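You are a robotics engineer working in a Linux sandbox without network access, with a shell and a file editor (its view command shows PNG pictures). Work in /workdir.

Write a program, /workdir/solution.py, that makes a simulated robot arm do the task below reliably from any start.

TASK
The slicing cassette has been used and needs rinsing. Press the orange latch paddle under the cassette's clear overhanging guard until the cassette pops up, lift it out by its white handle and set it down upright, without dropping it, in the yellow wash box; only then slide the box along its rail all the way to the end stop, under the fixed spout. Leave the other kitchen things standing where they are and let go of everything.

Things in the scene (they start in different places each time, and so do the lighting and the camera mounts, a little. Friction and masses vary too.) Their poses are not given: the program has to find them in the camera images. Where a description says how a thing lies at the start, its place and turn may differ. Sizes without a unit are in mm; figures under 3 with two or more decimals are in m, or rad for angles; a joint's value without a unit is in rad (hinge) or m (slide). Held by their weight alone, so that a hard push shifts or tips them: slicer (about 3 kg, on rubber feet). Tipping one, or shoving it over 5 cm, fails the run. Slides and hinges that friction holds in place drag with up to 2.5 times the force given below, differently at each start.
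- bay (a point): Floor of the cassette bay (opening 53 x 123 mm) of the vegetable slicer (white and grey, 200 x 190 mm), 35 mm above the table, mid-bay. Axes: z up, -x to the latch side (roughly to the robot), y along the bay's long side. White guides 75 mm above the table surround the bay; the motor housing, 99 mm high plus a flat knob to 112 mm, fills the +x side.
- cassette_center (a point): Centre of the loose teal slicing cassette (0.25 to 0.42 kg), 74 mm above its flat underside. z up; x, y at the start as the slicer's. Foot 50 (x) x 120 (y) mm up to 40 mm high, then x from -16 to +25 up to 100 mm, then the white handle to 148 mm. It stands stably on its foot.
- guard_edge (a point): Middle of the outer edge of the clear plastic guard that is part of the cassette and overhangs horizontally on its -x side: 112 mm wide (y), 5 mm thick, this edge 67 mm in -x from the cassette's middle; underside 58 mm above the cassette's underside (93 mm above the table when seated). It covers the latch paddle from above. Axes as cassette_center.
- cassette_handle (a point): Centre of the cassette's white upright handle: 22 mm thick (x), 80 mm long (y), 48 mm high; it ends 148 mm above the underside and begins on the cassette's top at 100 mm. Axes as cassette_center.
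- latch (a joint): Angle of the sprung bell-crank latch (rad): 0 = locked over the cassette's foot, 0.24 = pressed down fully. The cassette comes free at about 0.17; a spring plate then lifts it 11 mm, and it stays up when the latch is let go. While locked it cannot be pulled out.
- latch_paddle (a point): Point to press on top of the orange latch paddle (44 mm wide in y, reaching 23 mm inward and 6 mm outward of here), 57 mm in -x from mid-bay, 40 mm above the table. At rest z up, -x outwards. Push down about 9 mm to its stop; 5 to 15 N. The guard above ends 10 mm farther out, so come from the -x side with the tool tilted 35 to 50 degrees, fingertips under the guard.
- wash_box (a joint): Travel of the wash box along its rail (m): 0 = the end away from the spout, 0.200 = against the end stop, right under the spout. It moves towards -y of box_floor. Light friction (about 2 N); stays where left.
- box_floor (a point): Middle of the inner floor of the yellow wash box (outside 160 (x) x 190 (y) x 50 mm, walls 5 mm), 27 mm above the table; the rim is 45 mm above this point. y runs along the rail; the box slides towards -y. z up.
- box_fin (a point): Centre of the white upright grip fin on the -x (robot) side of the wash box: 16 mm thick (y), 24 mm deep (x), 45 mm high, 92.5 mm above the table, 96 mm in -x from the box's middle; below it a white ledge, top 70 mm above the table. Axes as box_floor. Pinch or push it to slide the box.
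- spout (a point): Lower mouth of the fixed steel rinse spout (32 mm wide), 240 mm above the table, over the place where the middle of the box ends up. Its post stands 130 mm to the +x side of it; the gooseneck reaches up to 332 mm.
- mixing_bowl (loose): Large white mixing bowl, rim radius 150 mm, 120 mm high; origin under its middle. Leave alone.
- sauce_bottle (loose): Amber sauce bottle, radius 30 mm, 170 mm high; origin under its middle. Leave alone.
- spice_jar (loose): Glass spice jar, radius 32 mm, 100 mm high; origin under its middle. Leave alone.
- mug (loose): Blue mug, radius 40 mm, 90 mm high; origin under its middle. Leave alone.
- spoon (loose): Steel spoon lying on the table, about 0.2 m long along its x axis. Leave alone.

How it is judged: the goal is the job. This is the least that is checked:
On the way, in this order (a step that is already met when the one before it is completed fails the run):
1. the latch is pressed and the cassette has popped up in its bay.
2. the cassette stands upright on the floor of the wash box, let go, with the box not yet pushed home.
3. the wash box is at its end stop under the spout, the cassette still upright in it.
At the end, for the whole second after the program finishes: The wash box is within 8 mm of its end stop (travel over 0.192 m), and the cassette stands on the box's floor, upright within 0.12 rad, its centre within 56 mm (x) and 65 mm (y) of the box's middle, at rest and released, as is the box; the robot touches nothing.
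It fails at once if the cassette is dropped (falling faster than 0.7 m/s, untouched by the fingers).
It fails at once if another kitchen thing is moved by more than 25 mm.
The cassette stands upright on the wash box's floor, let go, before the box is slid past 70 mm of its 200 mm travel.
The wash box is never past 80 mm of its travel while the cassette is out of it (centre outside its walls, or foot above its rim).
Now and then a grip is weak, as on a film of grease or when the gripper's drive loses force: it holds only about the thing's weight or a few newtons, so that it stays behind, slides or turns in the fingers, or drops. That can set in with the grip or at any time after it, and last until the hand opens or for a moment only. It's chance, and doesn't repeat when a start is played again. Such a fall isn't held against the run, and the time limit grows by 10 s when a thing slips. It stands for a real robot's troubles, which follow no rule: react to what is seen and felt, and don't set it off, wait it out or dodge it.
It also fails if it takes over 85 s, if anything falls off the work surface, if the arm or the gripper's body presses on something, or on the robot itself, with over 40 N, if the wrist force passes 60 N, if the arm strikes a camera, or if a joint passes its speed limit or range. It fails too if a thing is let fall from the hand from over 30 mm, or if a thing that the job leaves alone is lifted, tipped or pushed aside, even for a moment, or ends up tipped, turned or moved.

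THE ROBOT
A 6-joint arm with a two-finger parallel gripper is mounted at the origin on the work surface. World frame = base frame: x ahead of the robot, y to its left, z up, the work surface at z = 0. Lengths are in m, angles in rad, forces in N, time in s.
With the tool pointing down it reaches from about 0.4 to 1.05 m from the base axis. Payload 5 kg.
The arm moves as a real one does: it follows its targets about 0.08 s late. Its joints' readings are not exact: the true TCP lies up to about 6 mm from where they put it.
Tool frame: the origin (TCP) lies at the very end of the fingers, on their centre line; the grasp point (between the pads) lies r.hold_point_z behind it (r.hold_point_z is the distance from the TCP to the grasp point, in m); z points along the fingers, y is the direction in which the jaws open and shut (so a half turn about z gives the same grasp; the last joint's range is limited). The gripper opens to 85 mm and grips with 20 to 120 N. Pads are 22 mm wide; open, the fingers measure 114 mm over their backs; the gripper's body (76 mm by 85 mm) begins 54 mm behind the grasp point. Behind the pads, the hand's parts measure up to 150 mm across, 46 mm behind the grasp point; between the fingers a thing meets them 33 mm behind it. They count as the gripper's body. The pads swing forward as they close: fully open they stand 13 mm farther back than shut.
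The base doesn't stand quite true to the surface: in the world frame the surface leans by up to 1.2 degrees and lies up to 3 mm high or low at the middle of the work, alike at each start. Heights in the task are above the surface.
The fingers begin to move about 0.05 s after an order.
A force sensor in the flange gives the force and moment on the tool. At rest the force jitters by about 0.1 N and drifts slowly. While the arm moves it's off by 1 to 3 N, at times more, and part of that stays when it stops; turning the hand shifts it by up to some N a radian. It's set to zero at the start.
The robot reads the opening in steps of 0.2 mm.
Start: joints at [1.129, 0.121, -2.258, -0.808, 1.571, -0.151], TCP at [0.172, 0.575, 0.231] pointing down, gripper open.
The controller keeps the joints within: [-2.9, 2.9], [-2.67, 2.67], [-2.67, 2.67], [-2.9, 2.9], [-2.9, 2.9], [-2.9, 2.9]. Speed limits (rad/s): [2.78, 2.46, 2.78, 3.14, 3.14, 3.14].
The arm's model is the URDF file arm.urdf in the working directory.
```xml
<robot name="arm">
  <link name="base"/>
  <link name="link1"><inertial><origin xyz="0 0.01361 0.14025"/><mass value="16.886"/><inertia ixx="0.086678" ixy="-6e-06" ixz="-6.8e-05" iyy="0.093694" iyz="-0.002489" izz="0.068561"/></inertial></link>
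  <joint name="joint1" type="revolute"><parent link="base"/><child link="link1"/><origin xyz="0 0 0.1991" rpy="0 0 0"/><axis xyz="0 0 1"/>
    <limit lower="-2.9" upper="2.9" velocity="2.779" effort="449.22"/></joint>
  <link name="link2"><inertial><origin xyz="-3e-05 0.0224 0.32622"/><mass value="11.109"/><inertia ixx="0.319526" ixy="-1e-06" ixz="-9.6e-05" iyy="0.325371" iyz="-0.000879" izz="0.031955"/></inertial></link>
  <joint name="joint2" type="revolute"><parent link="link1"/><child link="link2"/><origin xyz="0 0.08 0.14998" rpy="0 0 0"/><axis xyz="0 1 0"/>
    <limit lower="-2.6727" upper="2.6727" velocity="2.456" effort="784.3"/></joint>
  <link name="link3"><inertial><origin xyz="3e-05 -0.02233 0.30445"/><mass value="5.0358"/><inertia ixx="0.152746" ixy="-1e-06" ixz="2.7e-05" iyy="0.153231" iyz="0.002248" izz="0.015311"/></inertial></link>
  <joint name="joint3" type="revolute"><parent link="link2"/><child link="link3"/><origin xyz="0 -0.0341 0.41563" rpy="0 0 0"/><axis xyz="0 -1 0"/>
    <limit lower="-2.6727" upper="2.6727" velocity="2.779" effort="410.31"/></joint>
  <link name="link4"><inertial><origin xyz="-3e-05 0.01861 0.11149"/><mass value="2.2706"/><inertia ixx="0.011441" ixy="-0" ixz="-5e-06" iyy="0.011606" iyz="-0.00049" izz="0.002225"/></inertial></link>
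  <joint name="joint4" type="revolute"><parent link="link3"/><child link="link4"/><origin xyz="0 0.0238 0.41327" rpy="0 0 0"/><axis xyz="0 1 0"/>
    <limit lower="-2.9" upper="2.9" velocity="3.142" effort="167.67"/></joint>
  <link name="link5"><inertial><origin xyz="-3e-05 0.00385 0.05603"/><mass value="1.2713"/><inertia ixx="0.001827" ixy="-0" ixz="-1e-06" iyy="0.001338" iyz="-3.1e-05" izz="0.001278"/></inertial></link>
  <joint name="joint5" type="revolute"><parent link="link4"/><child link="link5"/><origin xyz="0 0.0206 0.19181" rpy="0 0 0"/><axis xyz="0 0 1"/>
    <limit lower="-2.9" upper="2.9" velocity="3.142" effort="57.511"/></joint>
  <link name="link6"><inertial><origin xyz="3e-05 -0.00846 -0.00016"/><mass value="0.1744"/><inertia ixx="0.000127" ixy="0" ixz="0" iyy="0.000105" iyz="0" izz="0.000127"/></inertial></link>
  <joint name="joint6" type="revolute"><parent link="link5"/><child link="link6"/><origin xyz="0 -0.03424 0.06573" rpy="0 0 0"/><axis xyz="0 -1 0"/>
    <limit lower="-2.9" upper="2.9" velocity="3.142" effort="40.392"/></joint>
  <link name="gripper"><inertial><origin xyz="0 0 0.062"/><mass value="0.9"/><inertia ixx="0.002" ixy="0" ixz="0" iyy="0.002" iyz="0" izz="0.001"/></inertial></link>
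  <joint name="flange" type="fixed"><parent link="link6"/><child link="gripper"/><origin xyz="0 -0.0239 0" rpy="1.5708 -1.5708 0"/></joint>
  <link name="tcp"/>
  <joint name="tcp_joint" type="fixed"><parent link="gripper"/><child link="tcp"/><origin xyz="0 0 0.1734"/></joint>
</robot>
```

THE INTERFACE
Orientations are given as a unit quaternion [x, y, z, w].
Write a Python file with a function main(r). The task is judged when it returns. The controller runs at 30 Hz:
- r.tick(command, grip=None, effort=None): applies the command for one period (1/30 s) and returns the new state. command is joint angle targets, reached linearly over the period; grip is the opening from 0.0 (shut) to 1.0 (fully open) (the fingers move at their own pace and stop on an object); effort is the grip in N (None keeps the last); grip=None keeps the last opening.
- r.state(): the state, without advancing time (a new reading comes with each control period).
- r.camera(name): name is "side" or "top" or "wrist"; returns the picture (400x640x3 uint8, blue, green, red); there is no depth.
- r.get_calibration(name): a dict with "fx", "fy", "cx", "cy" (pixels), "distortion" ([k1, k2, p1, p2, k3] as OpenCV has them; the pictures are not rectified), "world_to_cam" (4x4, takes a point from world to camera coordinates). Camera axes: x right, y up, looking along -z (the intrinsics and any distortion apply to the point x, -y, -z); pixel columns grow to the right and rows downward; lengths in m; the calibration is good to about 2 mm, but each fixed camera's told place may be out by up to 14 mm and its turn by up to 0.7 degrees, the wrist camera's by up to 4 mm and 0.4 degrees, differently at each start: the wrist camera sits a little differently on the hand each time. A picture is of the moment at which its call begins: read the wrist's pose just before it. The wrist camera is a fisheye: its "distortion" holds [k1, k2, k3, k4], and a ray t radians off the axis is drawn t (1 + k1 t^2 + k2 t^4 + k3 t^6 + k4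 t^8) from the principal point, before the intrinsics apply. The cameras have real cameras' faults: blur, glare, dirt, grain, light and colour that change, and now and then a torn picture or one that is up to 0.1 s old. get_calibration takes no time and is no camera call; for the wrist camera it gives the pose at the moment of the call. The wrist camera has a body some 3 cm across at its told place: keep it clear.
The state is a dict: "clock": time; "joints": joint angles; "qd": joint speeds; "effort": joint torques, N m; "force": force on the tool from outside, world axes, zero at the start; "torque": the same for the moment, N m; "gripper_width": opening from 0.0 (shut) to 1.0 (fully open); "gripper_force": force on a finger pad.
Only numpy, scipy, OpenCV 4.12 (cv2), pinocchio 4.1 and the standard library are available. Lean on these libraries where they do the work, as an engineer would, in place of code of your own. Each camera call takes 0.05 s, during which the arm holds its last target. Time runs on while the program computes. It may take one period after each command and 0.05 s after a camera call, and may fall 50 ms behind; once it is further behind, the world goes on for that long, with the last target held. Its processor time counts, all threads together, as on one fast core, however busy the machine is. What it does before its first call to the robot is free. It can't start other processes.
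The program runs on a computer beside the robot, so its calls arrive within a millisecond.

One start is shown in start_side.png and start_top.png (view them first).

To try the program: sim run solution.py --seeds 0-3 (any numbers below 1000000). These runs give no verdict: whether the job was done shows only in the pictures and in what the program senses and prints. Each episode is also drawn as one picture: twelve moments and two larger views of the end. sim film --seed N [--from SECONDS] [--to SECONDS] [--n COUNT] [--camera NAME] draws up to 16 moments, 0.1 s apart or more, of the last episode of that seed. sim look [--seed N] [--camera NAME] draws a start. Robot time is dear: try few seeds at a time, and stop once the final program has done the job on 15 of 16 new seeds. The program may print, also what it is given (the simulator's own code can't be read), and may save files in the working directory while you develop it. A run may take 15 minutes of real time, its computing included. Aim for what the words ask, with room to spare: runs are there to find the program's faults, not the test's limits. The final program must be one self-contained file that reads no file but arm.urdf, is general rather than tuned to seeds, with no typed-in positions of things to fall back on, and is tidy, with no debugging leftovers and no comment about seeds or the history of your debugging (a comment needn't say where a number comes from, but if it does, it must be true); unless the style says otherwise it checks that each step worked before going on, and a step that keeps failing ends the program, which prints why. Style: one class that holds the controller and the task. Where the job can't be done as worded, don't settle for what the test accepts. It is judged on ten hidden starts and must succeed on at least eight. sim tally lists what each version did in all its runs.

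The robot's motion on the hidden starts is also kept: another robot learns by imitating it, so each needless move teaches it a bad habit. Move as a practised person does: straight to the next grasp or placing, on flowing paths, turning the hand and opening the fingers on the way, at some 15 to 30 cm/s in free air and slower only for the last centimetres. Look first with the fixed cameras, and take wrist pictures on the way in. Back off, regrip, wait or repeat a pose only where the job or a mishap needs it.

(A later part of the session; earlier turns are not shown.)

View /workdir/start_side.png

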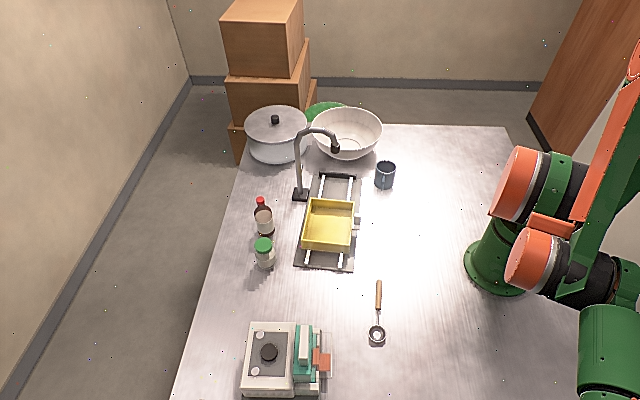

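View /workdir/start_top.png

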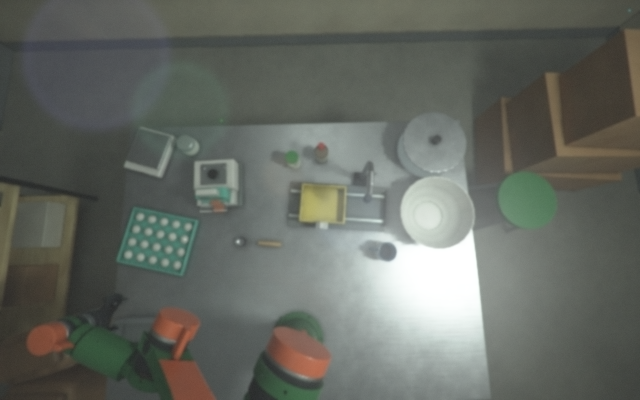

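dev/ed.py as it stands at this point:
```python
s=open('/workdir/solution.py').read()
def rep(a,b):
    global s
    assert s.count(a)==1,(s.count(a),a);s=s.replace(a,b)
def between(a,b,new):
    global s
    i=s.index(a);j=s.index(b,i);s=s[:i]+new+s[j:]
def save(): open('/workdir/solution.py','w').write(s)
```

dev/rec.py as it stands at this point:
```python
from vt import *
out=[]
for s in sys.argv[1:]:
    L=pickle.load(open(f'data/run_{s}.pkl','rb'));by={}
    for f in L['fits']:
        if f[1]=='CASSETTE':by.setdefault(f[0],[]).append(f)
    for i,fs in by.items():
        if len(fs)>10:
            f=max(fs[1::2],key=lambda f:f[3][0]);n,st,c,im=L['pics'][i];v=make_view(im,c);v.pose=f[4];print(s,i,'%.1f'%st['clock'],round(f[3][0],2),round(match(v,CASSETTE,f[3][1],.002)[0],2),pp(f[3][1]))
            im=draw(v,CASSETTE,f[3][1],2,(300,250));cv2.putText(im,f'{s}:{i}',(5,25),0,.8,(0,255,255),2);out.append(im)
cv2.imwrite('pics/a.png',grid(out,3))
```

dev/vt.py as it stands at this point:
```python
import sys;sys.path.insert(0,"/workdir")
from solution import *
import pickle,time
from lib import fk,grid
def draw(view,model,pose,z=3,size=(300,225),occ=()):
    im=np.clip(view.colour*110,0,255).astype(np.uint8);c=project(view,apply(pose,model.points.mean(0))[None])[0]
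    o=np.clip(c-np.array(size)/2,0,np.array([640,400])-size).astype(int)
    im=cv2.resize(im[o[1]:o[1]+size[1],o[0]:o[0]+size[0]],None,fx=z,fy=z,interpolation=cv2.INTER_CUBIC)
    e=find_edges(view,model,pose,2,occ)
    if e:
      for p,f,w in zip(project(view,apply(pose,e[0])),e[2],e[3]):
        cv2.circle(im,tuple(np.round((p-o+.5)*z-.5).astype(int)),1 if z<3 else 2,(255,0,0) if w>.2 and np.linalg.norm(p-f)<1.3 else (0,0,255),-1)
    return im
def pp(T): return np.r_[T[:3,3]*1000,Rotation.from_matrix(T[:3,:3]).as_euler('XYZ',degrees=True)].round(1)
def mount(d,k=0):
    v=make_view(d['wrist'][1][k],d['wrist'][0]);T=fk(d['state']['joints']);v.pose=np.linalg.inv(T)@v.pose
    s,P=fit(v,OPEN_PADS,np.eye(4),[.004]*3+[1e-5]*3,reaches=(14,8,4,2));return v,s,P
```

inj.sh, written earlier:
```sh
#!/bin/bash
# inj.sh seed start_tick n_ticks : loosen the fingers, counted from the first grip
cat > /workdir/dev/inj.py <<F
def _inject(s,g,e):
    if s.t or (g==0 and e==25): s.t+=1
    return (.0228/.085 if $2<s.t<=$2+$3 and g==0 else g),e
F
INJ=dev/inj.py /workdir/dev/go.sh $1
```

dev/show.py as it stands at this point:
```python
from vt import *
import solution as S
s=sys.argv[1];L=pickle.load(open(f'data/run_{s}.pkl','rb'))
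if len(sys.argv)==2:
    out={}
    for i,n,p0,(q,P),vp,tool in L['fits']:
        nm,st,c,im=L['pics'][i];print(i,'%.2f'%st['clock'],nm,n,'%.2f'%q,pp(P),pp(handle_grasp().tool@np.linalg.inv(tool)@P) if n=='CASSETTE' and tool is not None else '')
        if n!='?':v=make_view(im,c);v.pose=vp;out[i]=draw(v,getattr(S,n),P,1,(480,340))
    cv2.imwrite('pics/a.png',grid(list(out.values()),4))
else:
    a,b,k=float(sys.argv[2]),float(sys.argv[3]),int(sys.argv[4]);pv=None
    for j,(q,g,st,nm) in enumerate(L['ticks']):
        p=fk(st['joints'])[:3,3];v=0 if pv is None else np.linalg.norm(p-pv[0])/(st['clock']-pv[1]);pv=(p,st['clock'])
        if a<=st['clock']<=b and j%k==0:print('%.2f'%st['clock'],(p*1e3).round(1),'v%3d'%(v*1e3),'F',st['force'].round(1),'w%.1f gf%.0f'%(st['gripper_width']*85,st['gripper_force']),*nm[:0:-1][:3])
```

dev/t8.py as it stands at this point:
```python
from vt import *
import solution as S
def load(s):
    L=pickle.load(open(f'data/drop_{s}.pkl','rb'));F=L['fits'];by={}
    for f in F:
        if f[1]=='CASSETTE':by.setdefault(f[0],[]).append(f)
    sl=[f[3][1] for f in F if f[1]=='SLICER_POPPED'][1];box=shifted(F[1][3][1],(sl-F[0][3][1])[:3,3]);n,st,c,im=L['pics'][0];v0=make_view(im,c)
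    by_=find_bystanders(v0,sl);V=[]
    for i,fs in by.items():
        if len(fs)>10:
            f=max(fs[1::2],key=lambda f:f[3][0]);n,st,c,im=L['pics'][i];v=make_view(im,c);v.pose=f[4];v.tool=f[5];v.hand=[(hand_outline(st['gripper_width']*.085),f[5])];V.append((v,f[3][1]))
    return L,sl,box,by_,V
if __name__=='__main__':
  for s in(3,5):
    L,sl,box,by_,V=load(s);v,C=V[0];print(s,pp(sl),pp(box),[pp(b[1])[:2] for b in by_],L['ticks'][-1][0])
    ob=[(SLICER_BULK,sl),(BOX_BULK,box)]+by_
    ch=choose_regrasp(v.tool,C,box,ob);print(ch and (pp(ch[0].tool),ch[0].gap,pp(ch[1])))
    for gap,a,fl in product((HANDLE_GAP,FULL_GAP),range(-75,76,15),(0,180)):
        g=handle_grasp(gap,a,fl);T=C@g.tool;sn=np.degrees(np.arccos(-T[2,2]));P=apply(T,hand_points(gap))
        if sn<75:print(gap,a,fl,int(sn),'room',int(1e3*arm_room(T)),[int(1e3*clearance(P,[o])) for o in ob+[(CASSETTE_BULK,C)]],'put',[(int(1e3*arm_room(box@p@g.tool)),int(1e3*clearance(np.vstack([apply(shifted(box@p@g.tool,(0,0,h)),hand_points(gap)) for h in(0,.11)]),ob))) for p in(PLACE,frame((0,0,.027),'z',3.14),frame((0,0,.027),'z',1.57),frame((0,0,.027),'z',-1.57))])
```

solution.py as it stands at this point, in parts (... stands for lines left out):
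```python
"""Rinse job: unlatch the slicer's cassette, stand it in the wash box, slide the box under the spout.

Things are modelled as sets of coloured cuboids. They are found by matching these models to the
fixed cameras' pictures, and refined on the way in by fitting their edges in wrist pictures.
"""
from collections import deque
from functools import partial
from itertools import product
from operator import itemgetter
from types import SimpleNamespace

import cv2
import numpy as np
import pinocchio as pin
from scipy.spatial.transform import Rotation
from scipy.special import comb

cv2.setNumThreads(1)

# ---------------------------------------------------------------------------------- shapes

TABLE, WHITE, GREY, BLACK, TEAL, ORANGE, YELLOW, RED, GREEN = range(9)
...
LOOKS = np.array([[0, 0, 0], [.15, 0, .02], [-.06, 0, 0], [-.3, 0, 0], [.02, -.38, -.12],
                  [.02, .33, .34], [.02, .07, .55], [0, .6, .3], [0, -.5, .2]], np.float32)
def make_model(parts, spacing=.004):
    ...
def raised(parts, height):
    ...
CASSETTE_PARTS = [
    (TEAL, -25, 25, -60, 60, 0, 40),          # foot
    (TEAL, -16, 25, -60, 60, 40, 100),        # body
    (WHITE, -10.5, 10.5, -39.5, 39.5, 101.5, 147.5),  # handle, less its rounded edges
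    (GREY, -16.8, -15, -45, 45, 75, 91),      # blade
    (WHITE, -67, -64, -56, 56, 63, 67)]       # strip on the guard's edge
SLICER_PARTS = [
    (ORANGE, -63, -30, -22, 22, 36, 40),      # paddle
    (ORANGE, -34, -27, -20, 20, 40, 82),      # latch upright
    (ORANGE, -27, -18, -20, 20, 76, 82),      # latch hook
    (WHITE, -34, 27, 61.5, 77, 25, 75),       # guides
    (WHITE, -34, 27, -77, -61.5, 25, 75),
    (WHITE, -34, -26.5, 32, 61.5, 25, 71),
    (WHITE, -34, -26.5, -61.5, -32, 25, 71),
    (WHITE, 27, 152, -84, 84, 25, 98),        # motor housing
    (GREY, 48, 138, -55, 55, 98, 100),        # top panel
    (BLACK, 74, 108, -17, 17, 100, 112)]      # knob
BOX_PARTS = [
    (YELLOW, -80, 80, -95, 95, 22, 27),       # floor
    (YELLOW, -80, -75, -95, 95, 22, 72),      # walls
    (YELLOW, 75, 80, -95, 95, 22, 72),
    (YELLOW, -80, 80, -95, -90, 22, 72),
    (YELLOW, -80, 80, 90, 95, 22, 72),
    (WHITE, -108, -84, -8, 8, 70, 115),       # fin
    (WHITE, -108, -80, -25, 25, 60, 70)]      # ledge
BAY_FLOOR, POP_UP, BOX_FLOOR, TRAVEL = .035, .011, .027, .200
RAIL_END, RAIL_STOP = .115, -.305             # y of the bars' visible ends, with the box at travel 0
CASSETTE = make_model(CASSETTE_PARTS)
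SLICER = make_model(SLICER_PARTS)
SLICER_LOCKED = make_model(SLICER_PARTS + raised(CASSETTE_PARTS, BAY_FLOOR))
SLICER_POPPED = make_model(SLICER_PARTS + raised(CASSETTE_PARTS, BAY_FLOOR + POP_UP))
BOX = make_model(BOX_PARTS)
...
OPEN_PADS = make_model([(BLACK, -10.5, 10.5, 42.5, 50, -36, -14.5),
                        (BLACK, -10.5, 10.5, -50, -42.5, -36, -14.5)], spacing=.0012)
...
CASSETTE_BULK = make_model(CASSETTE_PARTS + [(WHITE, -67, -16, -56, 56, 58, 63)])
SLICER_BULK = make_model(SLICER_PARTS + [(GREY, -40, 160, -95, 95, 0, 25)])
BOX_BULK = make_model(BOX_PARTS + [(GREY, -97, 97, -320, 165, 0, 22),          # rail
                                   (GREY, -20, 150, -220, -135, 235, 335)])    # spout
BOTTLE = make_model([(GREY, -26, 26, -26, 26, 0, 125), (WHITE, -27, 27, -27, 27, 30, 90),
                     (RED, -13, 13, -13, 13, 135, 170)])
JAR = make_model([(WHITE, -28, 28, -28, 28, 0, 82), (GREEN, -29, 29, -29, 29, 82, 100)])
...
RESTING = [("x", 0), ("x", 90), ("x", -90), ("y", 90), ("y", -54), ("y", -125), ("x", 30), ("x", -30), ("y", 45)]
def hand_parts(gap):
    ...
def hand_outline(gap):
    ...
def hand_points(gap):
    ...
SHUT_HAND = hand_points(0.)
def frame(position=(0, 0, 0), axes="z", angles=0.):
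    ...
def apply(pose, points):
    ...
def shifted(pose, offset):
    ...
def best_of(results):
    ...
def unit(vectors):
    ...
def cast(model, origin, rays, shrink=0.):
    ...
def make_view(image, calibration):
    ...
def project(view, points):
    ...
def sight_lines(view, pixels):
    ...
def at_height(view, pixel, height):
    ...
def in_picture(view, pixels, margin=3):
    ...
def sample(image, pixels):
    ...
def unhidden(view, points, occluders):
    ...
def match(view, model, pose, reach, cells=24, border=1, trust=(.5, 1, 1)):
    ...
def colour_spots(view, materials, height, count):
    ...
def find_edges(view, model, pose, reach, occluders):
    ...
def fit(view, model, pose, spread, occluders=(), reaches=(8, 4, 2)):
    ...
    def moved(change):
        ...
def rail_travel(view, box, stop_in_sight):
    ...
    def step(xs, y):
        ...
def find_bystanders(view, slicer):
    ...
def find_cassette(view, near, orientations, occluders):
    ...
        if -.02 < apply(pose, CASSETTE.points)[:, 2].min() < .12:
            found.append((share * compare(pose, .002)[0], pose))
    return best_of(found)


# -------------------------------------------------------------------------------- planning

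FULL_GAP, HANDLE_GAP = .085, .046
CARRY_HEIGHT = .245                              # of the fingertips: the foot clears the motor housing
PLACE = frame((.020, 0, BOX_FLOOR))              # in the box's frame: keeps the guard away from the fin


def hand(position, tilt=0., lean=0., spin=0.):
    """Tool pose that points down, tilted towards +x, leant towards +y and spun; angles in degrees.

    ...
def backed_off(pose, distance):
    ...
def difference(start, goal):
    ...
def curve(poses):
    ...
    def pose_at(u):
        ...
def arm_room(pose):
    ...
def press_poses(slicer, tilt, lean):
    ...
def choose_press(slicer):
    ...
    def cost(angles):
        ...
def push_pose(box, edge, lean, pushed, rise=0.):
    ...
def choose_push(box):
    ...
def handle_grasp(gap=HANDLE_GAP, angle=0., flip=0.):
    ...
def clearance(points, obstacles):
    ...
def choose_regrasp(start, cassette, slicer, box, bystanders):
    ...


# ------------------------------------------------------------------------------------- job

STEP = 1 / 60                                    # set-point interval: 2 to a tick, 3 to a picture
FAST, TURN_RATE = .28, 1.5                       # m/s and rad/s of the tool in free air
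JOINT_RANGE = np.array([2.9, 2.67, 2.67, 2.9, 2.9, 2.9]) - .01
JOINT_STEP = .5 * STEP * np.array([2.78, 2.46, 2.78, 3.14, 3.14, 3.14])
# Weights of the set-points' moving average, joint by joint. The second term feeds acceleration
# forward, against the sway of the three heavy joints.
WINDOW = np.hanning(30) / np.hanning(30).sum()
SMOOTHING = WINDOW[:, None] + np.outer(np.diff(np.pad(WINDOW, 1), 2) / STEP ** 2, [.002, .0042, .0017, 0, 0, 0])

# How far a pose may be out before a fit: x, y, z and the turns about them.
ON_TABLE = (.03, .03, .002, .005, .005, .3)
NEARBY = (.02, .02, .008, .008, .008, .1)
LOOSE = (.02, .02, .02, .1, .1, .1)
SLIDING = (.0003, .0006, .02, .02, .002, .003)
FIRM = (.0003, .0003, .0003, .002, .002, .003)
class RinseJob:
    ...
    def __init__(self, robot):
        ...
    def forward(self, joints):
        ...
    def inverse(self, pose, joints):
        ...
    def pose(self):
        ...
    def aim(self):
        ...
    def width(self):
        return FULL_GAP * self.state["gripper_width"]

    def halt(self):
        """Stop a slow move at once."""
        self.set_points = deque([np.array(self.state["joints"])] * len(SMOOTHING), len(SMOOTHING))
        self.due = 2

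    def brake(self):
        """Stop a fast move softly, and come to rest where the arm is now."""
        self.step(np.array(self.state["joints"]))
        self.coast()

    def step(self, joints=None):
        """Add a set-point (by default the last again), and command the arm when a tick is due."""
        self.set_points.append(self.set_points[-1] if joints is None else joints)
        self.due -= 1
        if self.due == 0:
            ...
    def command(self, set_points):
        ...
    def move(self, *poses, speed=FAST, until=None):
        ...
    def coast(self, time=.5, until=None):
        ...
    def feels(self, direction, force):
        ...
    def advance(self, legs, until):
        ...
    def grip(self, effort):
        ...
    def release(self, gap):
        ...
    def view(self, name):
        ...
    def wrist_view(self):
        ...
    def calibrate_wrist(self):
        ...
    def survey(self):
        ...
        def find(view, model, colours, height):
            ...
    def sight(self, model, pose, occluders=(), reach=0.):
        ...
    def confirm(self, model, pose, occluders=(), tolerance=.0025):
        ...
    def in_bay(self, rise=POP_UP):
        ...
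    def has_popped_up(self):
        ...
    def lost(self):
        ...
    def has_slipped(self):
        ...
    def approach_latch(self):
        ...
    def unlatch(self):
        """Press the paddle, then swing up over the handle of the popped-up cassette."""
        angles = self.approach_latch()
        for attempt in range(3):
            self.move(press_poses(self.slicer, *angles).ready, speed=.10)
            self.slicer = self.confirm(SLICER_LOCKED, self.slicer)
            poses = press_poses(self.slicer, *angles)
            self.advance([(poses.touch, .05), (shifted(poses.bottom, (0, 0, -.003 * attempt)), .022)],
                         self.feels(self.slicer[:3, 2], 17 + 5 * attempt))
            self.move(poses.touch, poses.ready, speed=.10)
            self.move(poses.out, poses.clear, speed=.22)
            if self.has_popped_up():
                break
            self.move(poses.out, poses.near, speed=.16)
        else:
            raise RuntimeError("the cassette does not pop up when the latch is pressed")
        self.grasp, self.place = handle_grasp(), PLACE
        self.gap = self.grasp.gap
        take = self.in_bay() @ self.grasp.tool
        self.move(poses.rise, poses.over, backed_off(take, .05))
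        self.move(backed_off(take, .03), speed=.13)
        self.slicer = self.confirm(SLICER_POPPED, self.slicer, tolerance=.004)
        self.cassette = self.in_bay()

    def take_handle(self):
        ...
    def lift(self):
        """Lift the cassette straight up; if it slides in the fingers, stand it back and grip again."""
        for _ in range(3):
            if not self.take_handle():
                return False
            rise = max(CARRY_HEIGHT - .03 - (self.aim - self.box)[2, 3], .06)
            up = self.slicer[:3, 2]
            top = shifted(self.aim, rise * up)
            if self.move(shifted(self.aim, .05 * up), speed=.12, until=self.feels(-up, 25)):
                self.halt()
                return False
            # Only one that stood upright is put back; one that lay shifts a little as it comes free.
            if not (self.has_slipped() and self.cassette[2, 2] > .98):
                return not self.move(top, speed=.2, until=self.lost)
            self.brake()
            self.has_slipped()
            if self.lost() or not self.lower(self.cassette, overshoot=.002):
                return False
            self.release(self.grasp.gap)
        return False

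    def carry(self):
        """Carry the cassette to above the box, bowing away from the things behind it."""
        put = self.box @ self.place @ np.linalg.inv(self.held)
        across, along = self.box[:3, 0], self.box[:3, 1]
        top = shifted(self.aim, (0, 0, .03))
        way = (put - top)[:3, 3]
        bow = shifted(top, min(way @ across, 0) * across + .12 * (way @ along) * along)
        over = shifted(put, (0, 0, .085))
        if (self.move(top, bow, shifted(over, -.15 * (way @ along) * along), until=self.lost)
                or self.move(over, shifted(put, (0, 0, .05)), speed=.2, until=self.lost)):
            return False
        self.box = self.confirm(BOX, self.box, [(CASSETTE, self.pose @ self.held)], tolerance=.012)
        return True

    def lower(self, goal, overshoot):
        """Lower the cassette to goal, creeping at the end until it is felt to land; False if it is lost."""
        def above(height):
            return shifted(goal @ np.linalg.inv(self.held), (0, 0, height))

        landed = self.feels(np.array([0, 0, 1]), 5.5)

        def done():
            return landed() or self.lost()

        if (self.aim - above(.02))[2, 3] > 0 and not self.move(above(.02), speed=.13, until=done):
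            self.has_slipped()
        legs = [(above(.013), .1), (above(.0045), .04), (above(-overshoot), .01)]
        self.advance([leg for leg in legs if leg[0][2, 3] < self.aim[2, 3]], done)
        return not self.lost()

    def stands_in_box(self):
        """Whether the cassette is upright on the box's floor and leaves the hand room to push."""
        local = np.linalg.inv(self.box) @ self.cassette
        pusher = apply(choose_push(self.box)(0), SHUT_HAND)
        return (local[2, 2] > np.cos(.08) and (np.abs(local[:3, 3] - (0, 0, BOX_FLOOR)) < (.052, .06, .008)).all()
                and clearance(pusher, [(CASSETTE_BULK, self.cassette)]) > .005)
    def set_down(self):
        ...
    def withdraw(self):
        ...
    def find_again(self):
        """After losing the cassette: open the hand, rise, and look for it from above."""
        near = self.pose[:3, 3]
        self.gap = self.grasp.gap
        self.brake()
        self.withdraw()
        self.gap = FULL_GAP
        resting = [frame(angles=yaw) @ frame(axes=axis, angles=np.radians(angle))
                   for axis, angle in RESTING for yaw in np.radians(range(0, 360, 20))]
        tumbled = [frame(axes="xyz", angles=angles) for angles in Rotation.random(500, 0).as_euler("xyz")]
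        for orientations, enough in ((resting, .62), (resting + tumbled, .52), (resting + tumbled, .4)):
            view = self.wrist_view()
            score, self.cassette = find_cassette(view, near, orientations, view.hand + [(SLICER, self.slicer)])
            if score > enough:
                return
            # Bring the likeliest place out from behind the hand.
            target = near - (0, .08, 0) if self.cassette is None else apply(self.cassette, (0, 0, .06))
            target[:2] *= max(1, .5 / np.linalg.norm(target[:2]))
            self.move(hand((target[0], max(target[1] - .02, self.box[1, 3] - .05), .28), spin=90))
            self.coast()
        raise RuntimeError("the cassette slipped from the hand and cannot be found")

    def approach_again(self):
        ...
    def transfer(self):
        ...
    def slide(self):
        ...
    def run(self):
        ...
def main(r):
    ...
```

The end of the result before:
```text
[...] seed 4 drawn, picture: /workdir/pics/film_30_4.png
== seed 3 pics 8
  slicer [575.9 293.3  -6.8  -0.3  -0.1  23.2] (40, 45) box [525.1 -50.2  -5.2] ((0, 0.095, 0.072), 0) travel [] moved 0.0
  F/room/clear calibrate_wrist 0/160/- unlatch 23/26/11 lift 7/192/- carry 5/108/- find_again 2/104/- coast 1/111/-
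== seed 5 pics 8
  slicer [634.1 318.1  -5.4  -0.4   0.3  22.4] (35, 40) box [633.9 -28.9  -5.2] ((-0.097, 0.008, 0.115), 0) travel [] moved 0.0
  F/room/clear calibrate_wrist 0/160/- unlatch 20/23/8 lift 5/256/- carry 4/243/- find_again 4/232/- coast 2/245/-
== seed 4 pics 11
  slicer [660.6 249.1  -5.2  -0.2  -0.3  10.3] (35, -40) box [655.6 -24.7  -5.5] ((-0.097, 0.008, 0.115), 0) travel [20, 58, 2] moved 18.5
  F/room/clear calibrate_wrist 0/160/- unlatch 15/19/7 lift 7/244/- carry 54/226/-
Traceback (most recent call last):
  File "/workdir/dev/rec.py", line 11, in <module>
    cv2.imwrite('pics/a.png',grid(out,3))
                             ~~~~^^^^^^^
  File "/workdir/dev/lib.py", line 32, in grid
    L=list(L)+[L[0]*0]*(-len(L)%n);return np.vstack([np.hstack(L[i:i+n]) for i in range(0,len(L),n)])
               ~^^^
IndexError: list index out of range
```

```bash
cd /workdir; python3 dev/show.py 4 8.1 30 1; python3 dev/show.py 4 | tail -8; python3 dev/show.py 5 8.4 9.2 2; grep -n "def move" -A20 solution.py
```

```text
8.10 [670.  143.2 230.9] v288 F [ 1.2 -2.  -3.6] w21.6 gf25 transfer:965 carry:867 move:640
8.13 [670.7 133.8 229.6] v285 F [ 1.4 -1.  -3.7] w21.6 gf25 transfer:965 carry:867 move:640
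8.17 [671.5 124.4 228.5] v282 F [ 1.5 -2.4 -2.9] w21.6 gf25 transfer:965 carry:867 move:640
8.20 [672.3 115.2 227.4] v281 F [ 1.8 -1.6 -3.3] w21.6 gf25 transfer:965 carry:867 move:640
8.23 [673.2 105.9 226.4] v280 F [ 2.3 -0.9 -2.1] w21.6 gf25 transfer:965 carry:868 move:640
8.27 [674.1  96.7 225.4] v278 F [ 1.6 -0.3 -2.3] w21.6 gf25 transfer:965 carry:868 move:640
8.30 [675.   87.5 224.4] v278 F [ 1.5  0.7 -1.9] w21.6 gf25 transfer:965 carry:868 move:640
8.33 [676.   78.4 223.5] v278 F [ 1.2  1.  -0.5] w22.5 gf0 transfer:965 carry:868 move:640
8.37 [676.9  69.3 222.5] v275 F [ 0.4  0.3 -0.2] w22.7 gf0 transfer:965 carry:868 move:640
8.40 [677.7  60.3 221.6] v273 F [ 0.  -0.2 -0.7] w22.9 gf0 transfer:965 carry:868 move:640
8.43 [678.5  51.4 220.5] v268 F [ 0.4 -0.5  0.2] w22.9 gf0 transfer:965 carry:868 move:640
8.47 [679.1  42.8 219.3] v261 F [0.1 0.3 0.5] w22.9 gf0 transfer:965 carry:868 move:640
8.50 [679.5  34.5 217.8] v253 F [-0.6 -0.2  0.2] w22.9 gf0 transfer:965 carry:870 confirm:743
8.58 [680.2  15.2 212.4] v241 F [-3.2 -9.7 30.7] w22.9 gf16 transfer:965 carry:870 confirm:748
8.62 [680.4   9.7 210.1] v176 F [-0.9 -5.1 13.2] w22.9 gf7 transfer:965 carry:870 confirm:748
8.65 [680.6   4.6 207.6] v171 F [-0.  -2.9  5.5] w21.4 gf3 transfer:965 carry:870 confirm:743
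8.73 [680.5  -6.2 199.9] v158 F [-0.6 -5.   6.4] w9.6 gf4 transfer:965 carry:870 confirm:748
8.77 [680.3  -9.1 197.1] v121 F [ -7.2 -23.1  42.6] w4.7 gf25 transfer:965 carry:870 confirm:748
8.80 [680.8 -12.2 195.3] v109 F [ -7.3 -27.7  46.8] w0.9 gf27 transfer:965 carry:870 confirm:743
6 6.00 wrist SLICER_POPPED 0.79 [661.1 248.2  -5.7  -0.4   0.3  10.1] 
7 7.35 wrist CASSETTE 0.65 [661.2 248.4  56.5  -0.4   0.3  10.1] [ 0.1 -0.  -0.  -0.  -0.  -0. ]
7 7.35 wrist CASSETTE 0.68 [661.3 248.1  55.1  -0.5   0.3  10.1] [ 0.1 -0.4 -1.4 -0.1 -0.  -0. ]
7 7.35 wrist CASSETTE 0.55 [661.3 248.1  43.7  -0.4   0.3  10.1] [  0.2  -0.4 -12.7  -0.   -0.   -0. ]
7 7.35 wrist CASSETTE 0.54 [661.3 248.1  43.4  -0.4   0.3  10.1] [  0.3  -0.4 -13.1  -0.1  -0.   -0. ]
8 8.50 wrist BOX 0.11 [657.7   0.3  -5.   -0.   -0.   -5.9] 
9 8.65 wrist BOX 0.69 [655.6 -24.7  -5.3  -0.1  -0.   -5.5] 
10 8.80 wrist BOX 0.29 [653.  -43.   -5.4  -0.1  -0.   -6.3] 
8.43 [642.3 243.8 237.7] v 59 F [-1.3 -0.1  0.5] w46.0 gf0 transfer:970 find_again:924 withdraw:915
8.50 [641.9 243.8 237.1] v 14 F [-1.3 -0.6  0. ] w46.0 gf0 transfer:970 find_again:924 withdraw:915
8.57 [642.1 241.9 237.2] v 31 F [-0.8 -0.9 -0.8] w46.0 gf0 transfer:970 find_again:924 withdraw:915
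8.63 [642.2 240.  238.8] v 39 F [-0.9 -0.9 -0.4] w46.0 gf0 transfer:970 find_again:924 withdraw:915
8.70 [641.5 238.7 241.8] v 55 F [-0.4 -2.  -0.7] w46.0 gf0 transfer:970 find_again:924 withdraw:915
8.77 [641.  238.2 247.3] v 93 F [-0.6 -1.3 -0.8] w46.0 gf0 coast:648
8.83 [641.2 238.3 255.4] v130 F [-0.5 -1.2  0.1] w46.0 gf0 coast:648
8.90 [641.5 238.3 264.8] v140 F [-0.9 -1.4 -0. ] w46.0 gf0 coast:648
8.97 [641.8 238.4 273.7] v131 F [-1.  -1.5  0.4] w46.0 gf0 coast:648
9.03 [642.2 238.5 281.2] v104 F [-1.5 -1.2  0.2] w46.0 gf0 coast:648
9.10 [642.5 238.5 286.2] v 63 F [-2.3 -1.4  0.8] w46.0 gf0 coast:648
9.17 [642.6 238.6 288.1] v 18 F [-1.3 -1.   1.3] w46.0 gf0 coast:648
314:    def moved(change):
315-        turn = np.eye(4)
316-        turn[:3, :3] = pin.exp3(change[3:])
317-        return shifted(turn @ shifted(pose, -pivot), pivot + change[:3])
318-
319-    change = np.zeros(6)
320-    axes = np.kron(np.eye(2), pose[:3, :3])
321-    prior = axes @ np.diag(4 / np.square(spread)) @ axes.T
322-    for reach in reaches:
323-        edges = find_edges(view, model, moved(change), reach, occluders)
324-        if edges is None:
325-            return 0., pose
326-        points, normals, found, weights = edges
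327-        world = apply(moved(change), points)
328-        pixels = project(view, world)
329-        slopes = np.stack([((project(view, world + 1e-4 * axis) - pixels) * normals).sum(1) / 1e-4
330-                           for axis in np.eye(3)], 1)
331-        jacobian = np.c_[slopes, np.cross(world - pivot - change[:3], slopes)]
332-        error = ((found - pixels) * normals).sum(1)
333-        for scale in np.geomspace(reach, reach / 4, 6):
334-            weighted = jacobian.T * (weights / (1 + (error / scale) ** 2))
--
626:    def move(self, *poses, speed=FAST, until=None):
627-        """Curve past the first poses to the last without stopping there; True if until cut it short."""
628-        path = curve([self.aim, *poses])
629-        u = 0.
630-        while u < 1:
631-            joints, probe = self.set_points[-1], path(u + .01)
632-            change = difference(path(u), probe)
633-            steps = max(np.linalg.norm(change[:3]) / speed / STEP,
634-                          np.linalg.norm(change[3:]) / TURN_RATE / STEP,
635-                          np.abs((self.inverse(probe, joints) - joints) / JOINT_STEP).max(), 1e-6)
636-            u += (1 - u) / max(round((1 - u) * steps / .01), 1) + 1e-9
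637-            joints = self.inverse(path(u), joints)
638-            if (np.abs(joints) > JOINT_RANGE).any() or (np.abs(joints - self.set_points[-1]) > 2 * JOINT_STEP).any():
639-                raise RuntimeError("the move leaves the arm's reach")
640-            self.step(joints)
641-            if until and until():
642-                return True
643-        return False
644-
645-    def coast(self, time=.5, until=None):
646-        """Let the arm run on towards its aim; True if until cut it short."""
```

```bash
cd /workdir/dev; python3 - <<'E'
from ed import *
between("        u = 0.\n        while u < 1:","            if until and until():\n                return True\n        return False\n\n    def coast",'''        knots, steps = [self.set_points[-1]], [0.]
        for before, pose in pairwise(map(path, np.linspace(0, 1, 25))):
            knots.append(self.inverse(pose, knots[-1]))
            change, turn = difference(before, pose), np.abs(knots[-1] - knots[-2])
            if (np.abs(knots[-1]) > JOINT_RANGE).any() or turn.max() > .7:
                raise RuntimeError("the next move would leave the arm's reach")
            time = max(np.linalg.norm(change[:3]) / speed, np.linalg.norm(change[3:]) / TURN_RATE,
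                       (turn / JOINT_SPEED).max(), 1e-9)
            steps.append(steps[-1] + time / STEP)
        moments = np.linspace(0, steps[-1], max(round(steps[-1]), 1) + 1)[1:]
        for joints in make_interp_spline(steps, knots, k=1)(moments):
            self.step(joints)
''')
rep("JOINT_STEP = .5 * STEP * np","JOINT_SPEED = .5 * np")
rep("import product","import pairwise, product")
rep("from scipy.spatial","from scipy.interpolate import make_interp_spline\nfrom scipy.spatial")
between("    def carry(self)","    def lower(",'''    def carry(self):
        """Carry the cassette to above the box, bowing away from the things behind it; False if it is lost."""
        across, along = self.box[:3, 0], self.box[:3, 1]
        for _ in range(3):
            put = self.box @ self.place @ np.linalg.inv(self.held)
            top, over = shifted(self.aim, (0, 0, .03)), shifted(put, (0, 0, .105))
            way = (over - top)[:3, 3]
            ahead = (way @ along) * along
            bow = shifted(top, min(way @ across, 0) * across + .12 * ahead)
            bumped = self.feels(unit(UP - unit(way)), 14)

            def trouble():
                return self.lost() or bumped()

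            if not (self.move(top, bow, shifted(over, -.12 * ahead), until=trouble)
                    or self.move(over, shifted(put, (0, 0, .07)), speed=.2, until=trouble)):
                self.box = self.confirm(BOX, self.box, [(CASSETTE, self.pose @ self.held)], tolerance=.012)
                return not self.lost()
            if self.lost() or not self.rise_clear():
                return False
        raise RuntimeError("the cassette keeps bumping into something on the way to the box")

    def rise_clear(self):
        """After an unexpected touch: go up, and see how the cassette hangs now; False if it is lost."""
        self.halt()
        self.move(shifted(self.aim, (0, 0, .03)), speed=.15)
        self.coast()
        self.has_slipped()
        return not self.lost()

''')
rep("self.feels(np.array([0, 0, 1]), 5.5)","self.feels(UP, 5.5)")
rep("FULL_GAP, HANDLE_GAP = .085, .046\n","UP = np.array([0., 0, 1])\nFULL_GAP, HANDLE_GAP = .085, .046\n")
rep("""                return True
        raise RuntimeError("the cassette does not go down""","""                return True
            if not self.rise_clear():
                return False
            self.box = self.confirm(BOX, self.box, [(CASSETTE, self.pose @ self.held)])
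        raise RuntimeError("the cassette does not go down""")
rep("""        self.gap = self.grasp.gap
        self.brake()
        self.withdraw()
""","""        self.gap = self.grasp.gap
        self.turn_back()
        self.withdraw()
""")
rep('''    def brake(self):
        """Stop a fast move softly, and come to rest where the arm is now."""
        self.step(np.array(self.state["joints"]))
        self.coast()
''','''    def turn_back(self):
        """End a fast move softly, by aiming at where the arm is now."""
        self.step(np.array(self.state["joints"]))
''')
rep("            self.brake()\n","            self.turn_back()\n            self.coast()\n")
save()
E
cd ..; dev/inj.sh 3 53 4; dev/inj.sh 5 30 8; dev/inj.sh 4 50 4; python3 dev/rec.py 3 5 4; python3 dev/sum.py 3 5 4 | grep -v ' L[0-9]'
```

```text
seed 3: ran (23.1 s, 0.33 s of it while the program computed)
  peaks (forces smoothed over 0.04 s; joint_speed as a share of its limit): {'wrist_N': 35.94, 'joint_speed': 0.58}
  printed:
    The cassette is not in the hand; looking for it.
    Stopped: the box does not reach its end stop.
seed 3 drawn, picture: /workdir/pics/film_31_3.png
seed 5: ran (18.51 s, 0.39 s of it while the program computed)
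  peaks (forces smoothed over 0.04 s; joint_speed as a share of its limit): {'wrist_N': 17.32, 'joint_speed': 0.59}
  printed:
    The cassette is not in the hand; looking for it.
    Stopped: the wrist pictures do not agree on where the next thing is.
seed 5 drawn, picture: /workdir/pics/film_32_5.png
seed 4: ran (12.14 s, 0.49 s of it while the program computed)
  peaks (forces smoothed over 0.04 s; joint_speed as a share of its limit): {'wrist_N': 17.78, 'joint_speed': 0.58}
  printed:
    The cassette is not in the hand; looking for it.
    Stopped: the cassette lies where the hand cannot take its handle.
seed 4 drawn, picture: /workdir/pics/film_33_4.png
3 8 9.4 0.99 0.87 [476.  112.    9.1 -49.1  -0.8 -85.9]
5 8 8.9 0.92 0.94 [623.1 281.   89.4 -31.4  52.9  37.2]
4 12 9.9 0.94 0.68 [664.8 -14.5  72.2  72.5  11.8  -3.2]
== seed 3 pics 14
  slicer [575.9 293.3  -6.6  -0.2  -0.1  23.2] (40, 45) box [525.1 -58.5  -5.4] ((0, 0.095, 0.072), 0) travel [31, 33] moved 0.0
  F/room/clear calibrate_wrist 0/160/- unlatch 25/26/11 lift 7/118/- carry 5/52/- find_again 2/115/- approach_again 2/91/- set_down 28/88/- slide 36/77/7 coast 37/80/-
== seed 5 pics 19
  slicer [634.1 318.1  -5.5  -0.4   0.3  22.4] (35, 40) box [638.8 -37.7  -5.2] ((-0.097, 0.008, 0.115), 0) travel [5, 26, -2, 24, 19, 37, 20, 12] moved -8.6
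  F/room/clear calibrate_wrist 0/160/- unlatch 21/23/8 lift 10/108/- carry 9/131/- find_again 4/234/- approach_again 7/107/- coast 2/136/-
== seed 4 pics 13
  slicer [660.6 249.   -5.3  -0.1  -0.3  10.3] (35, -40) box [656.5 -10.9  -6.3] ((-0.097, 0.008, 0.115), 0) travel [20, 59, 58, 14] moved 26.5
  F/room/clear calibrate_wrist 0/160/- unlatch 15/19/7 lift 9/247/- carry 7/227/- find_again 2/227/- coast 1/235/-
```

```bash
cd /workdir; for s in 3 4 5; do cp data/run_$s.pkl data/drop_${s}b.pkl; done; python3 dev/show.py 3 18.8 30 3; python3 dev/show.py 3 | tail -8;  python3 dev/show.py 5 | tail -14; sed -i "s/for s in(3,5)/for s in sys.argv[1:]/; s/choose_regrasp(v.tool,C,box,ob)/choose_regrasp(v.tool,C,sl,box,by_)/" dev/t8.py; python3 dev/t8.py 4b; python3 - <<'E'
import sys;sys.path.insert(0,'dev')
from vt import *
o=[]
for s,ks in((3,(-1,)),(4,(-1,)),(5,(-8,-1))):
    L=pickle.load(open(f'data/run_{s}.pkl','rb'));o+=[L['pics'][k][3] for k in ks]
cv2.imwrite('pics/a.png',grid(o,2))
E
```

View /workdir/pics/a.png

```text
18.87 [536.3  53.3  47.9] v 97 F [-1.1  0.4 -0.5] w0.0 gf0 slide:1017 move:641
18.97 [536.6  43.   45.6] v110 F [-2.   5.2  2.7] w-0.0 gf2 slide:1017 move:641
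19.07 [535.5  30.2  45.4] v137 F [ 3.3  3.3 -1.2] w0.0 gf2 slide:1017 move:641
19.17 [533.3  14.9  46. ] v161 F [ 2.3  3.1 -3.6] w0.0 gf2 slide:1020 advance:661 <genexpr>:661
19.27 [531.3  -2.1  47.2] v174 F [-0.2  3.3 -3. ] w0.0 gf2 slide:1020 advance:661 <genexpr>:661
19.37 [529.7 -19.6  48.6] v175 F [-1.   3.1 -4.1] w0.0 gf2 slide:1020 advance:661 <genexpr>:661
19.47 [528.3 -37.   50. ] v173 F [-0.   3.5 -4.3] w0.0 gf2 slide:1020 advance:661 <genexpr>:661
19.57 [526.6 -54.2  51. ] v172 F [ 0.6  4.3 -3.3] w0.0 gf2 slide:1020 advance:661 <genexpr>:661
19.67 [524.8 -71.   52. ] v166 F [ 1.7  3.9 -2.8] w0.0 gf2 slide:1020 advance:661 <genexpr>:661
19.77 [522.5 -86.3  52.7] v145 F [ 3.   1.7 -0.5] w0.0 gf1 slide:1020 advance:661 <genexpr>:661
19.87 [520.7 -98.2  52.9] v107 F [ 2.6  2.4 -0.5] w0.0 gf1 slide:1020 advance:661 <genexpr>:661
19.97 [ 520.1 -106.2   52.9] v 67 F [-2.6  2.6  0.9] w-0.0 gf1 slide:1020 advance:661 <genexpr>:661
20.07 [ 519.8 -111.    52.8] v 38 F [-1.7  2.6  0.1] w-0.0 gf1 slide:1020 advance:661 <genexpr>:661
20.17 [ 519.6 -113.3   52.8] v 13 F [-2.4 19.3  6.5] w-0.0 gf9 slide:1020 advance:661 <genexpr>:661
20.27 [ 519.7 -113.2   52.7] v  2 F [-2.7  2.5 -0.3] w-0.0 gf1 slide:1020 advance:661 <genexpr>:661
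20.37 [ 519.7 -113.2   52.7] v  0 F [-0.6  1.8 -1.4] w0.0 gf1 slide:1020 advance:661 <genexpr>:661
20.47 [ 519.7 -113.2   52.7] v  0 F [ 0.   3.7 -1.9] w0.0 gf2 slide:1020 advance:661 <genexpr>:661
20.57 [ 519.7 -113.3   52.7] v  1 F [ 2.3 16.5  0.5] w0.0 gf8 slide:1020 advance:661 <genexpr>:661
20.67 [ 519.7 -113.4   52.7] v  0 F [ 0.6 24.5  6.1] w0.0 gf12 slide:1020 advance:661 <genexpr>:661
20.77 [ 519.8 -113.3   52.7] v  3 F [-4.4 17.6  5.9] w-0.0 gf9 slide:1020 advance:661 <genexpr>:661
20.87 [ 519.8 -113.2   52.7] v  0 F [-2.2  3.5 -0.1] w0.0 gf2 slide:1020 advance:661 <genexpr>:661
20.97 [ 519.8 -113.2   52.7] v  0 F [-1.2  7.3  0.2] w0.0 gf3 slide:1020 advance:661 <genexpr>:661
21.07 [ 519.7 -113.3   52.7] v  0 F [ 0.5 12.2  0.4] w0.0 gf6 slide:1020 advance:661 <genexpr>:661
21.17 [ 519.7 -113.3   52.7] v  1 F [ 2.2 21.4  2. ] w0.0 gf11 slide:1020 advance:661 <genexpr>:661
21.27 [ 519.7 -113.4   52.7] v  1 F [ 1.8 31.9  6.1] w0.0 gf16 slide:1020 advance:661 <genexpr>:661
21.37 [ 519.8 -113.3   52.7] v  4 F [-4.8 21.5  8.5] w-0.0 gf11 coast:649
21.47 [ 519.8 -113.2   52.7] v  0 F [-2.9  4.3  0.8] w0.0 gf2 coast:649
21.57 [ 519.8 -113.2   52.7] v  0 F [-2.8  4.   0.9] w0.0 gf2 coast:649
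21.67 [ 519.8 -113.2   52.7] v  0 F [-2.8  4.3  0.9] w0.0 gf2 coast:649
21.77 [ 519.8 -113.2   52.7] v  0 F [-2.9  4.1  1.1] w0.0 gf2 coast:649
8 9.37 wrist CASSETTE 0.65 [473.6 199.2  46.7  99.2   2.4  86.7] [ -83.3  159.7 -126.7   99.2    2.3   86.6]
8 9.37 wrist CASSETTE 0.29 [467.4 195.9  37.3  99.1   5.1 105.1] [ -89.4  156.4 -136.1   99.2    5.   105. ]
8 9.37 wrist CASSETTE 0.43 [468.2 197.4  47.9 100.4   5.3 109.8] [ -88.6  157.9 -125.5  100.5    5.2  109.6]
9 12.02 wrist CASSETTE 0.92 [477.4 113.3  12.4 -48.2  -1.8 -88.6] [  1.7   2.6 -50.9   1.2   0.9  -2.8]
10 13.47 wrist CASSETTE 0.90 [477.2 112.9  27.2 -48.2  -1.8 -88.6] [ 0.1  0.2 -0.   0.   0.  -0. ]
11 15.65 wrist BOX 1.00 [524.6 -59.1  -5.6  -0.3  -0.   -5.4] 
12 16.03 wrist CASSETTE 0.79 [548.8 -60.   83.7  -0.3  -0.6  -5.3] [ 0.1  0.1 -0.   0.   0.  -0. ]
13 17.22 wrist BOX 0.89 [525.1 -58.5  -6.1  -0.2  -0.   -5.4] 
8 8.93 wrist CASSETTE 0.30 [610.9 274.7 109.3 -95.9  73.3  78. ] [-31.7  30.8 -64.9 -96.6  73.7  78.7]
9 10.88 wrist CASSETTE 1.00 [620.  280.7  89.5 -32.1  53.5  37.7] [ -1.3 -65.3 -40.3 -30.7   0.   90. ]
10 13.69 wrist CASSETTE 0.16 [618.9 280.4 103.4 -32.2  53.6  37.9] [  0.  -63.5  16.  -30.    0.   90. ]
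10 13.69 wrist CASSETTE 0.47 [619.1 280.3  95.5 -32.4  53.6  38. ] [  0.1 -59.5   9.3 -30.   -0.1  90. ]
10 13.69 wrist CASSETTE 0.19 [627.3 283.9  88.6 -31.9  53.8  37.6] [ -0.3 -48.3   7.8 -30.    0.3  90. ]
10 13.69 wrist CASSETTE 0.04 [632.7 285.7  79.9 -32.2  53.6  37.8] [ -0.1 -39.    3.  -30.    0.   90. ]
11 15.54 wrist BOX 0.00 [638.8 -37.7  -5.9   0.   -0.   -5.2] 
12 15.69 wrist BOX 0.00 [638.8 -37.7  -5.9   0.   -0.   -5.2] 
13 15.84 wrist BOX 0.00 [611.6 -35.1  -5.9   0.   -0.   -5.2] 
14 15.99 wrist BOX 0.00 [612.  -35.2  -5.9   0.   -0.   -5.2] 
15 16.14 wrist BOX 0.00 [612.  -35.2  -5.9   0.   -0.   -5.2] 
16 16.29 wrist BOX 0.00 [612.  -35.3  -5.9   0.   -0.   -5.2] 
17 16.44 wrist BOX 0.00 [612.8 -26.7  -5.9   0.   -0.   -5.2] 
18 16.59 wrist BOX 0.00 [612.8 -26.7  -5.9   0.   -0.   -5.2] 
4b [661.3 248.1  -6.1  -0.3   0.1  10.2] [657.1  -9.5  -6.    0.   -0.   -4. ] [array([811.7, -75.1]), array([800.5,  96.9])] [-0.1495  0.1941 -2.0123 -0.6357  1.5708 -1.7203]
None
0.046 -75 0 6 room 172 [244, 0, 36, 179, 12] put [(22, 5), (47, 0), (-108, 26), (-3, 0)]
0.046 -75 180 6 room 246 [276, 0, 36, 182, 12] put [(22, 54), (47, 0), (-108, 26), (-45, 0)]
0.046 -60 0 14 room 156 [282, 0, 43, 193, 12] put [(62, 44), (77, 0), (-36, 51), (81, 10)]
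0.046 -60 180 14 room 237 [290, 0, 43, 193, 12] put [(62, 71), (77, 0), (-28, 51), (-41, 13)]
0.046 -45 0 28 room 137 [290, 0, 50, 194, 12] put [(109, 79), (116, 0), (-32, 65), (173, 21)]
0.046 -45 180 28 room 197 [290, 0, 50, 194, 12] put [(109, 79), (116, 0), (57, 65), (-38, 47)]
0.046 -30 0 43 room 112 [288, 0, 53, 193, 12] put [(159, 76), (162, 0), (-31, 64), (256, 40)]
0.046 -30 180 43 room 162 [288, 0, 53, 193, 12] put [(159, 76), (162, 0), (142, 64), (-35, 64)]
0.046 -15 0 58 room 79 [284, 0, 55, 190, 12] put [(211, 73), (199, 4), (-31, 64), (260, 64)]
0.046 -15 180 58 room 132 [284, 3, 55, 190, 12] put [(211, 71), (199, 43), (155, 64), (-33, 64)]
0.046 0 0 72 room 36 [281, 0, 58, 186, 10] put [(219, 64), (199, 38), (-31, 64), (199, 64)]
0.046 0 180 72 room 109 [281, 26, 58, 186, 10] put [(219, 38), (199, 58), (199, 64), (-31, 64)]
0.085 0 0 72 room 109 [288, 21, 86, 199, 2] put [(219, 60), (-32, 60), (199, 48), (199, 38)]
0.085 0 180 72 room 109 [288, 21, 86, 199, 2] put [(-32, 60), (199, 60), (199, 38), (199, 48)]
0.085 15 0 71 room 70 [290, 20, 86, 201, 2] put [(177, 60), (-33, 60), (199, 43), (204, 46)]
0.085 15 180 71 room 70 [290, 20, 86, 201, 2] put [(-31, 60), (260, 60), (199, 5), (204, 46)]
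0.085 30 0 71 room 33 [288, 20, 86, 203, 2] put [(134, 60), (-36, 60), (162, 0), (159, 46)]
0.085 30 180 71 room 33 [288, 20, 86, 203, 2] put [(-31, 60), (257, 34), (162, 0), (159, 46)]
0.085 45 0 73 room 8 [286, 21, 87, 202, 2] put [(47, 60), (-38, 47), (116, 0), (109, 45)]
0.085 45 180 73 room -11 [286, 21, 87, 202, 2] put [(-33, 49), (185, 21), (116, 0), (109, 45)]
```

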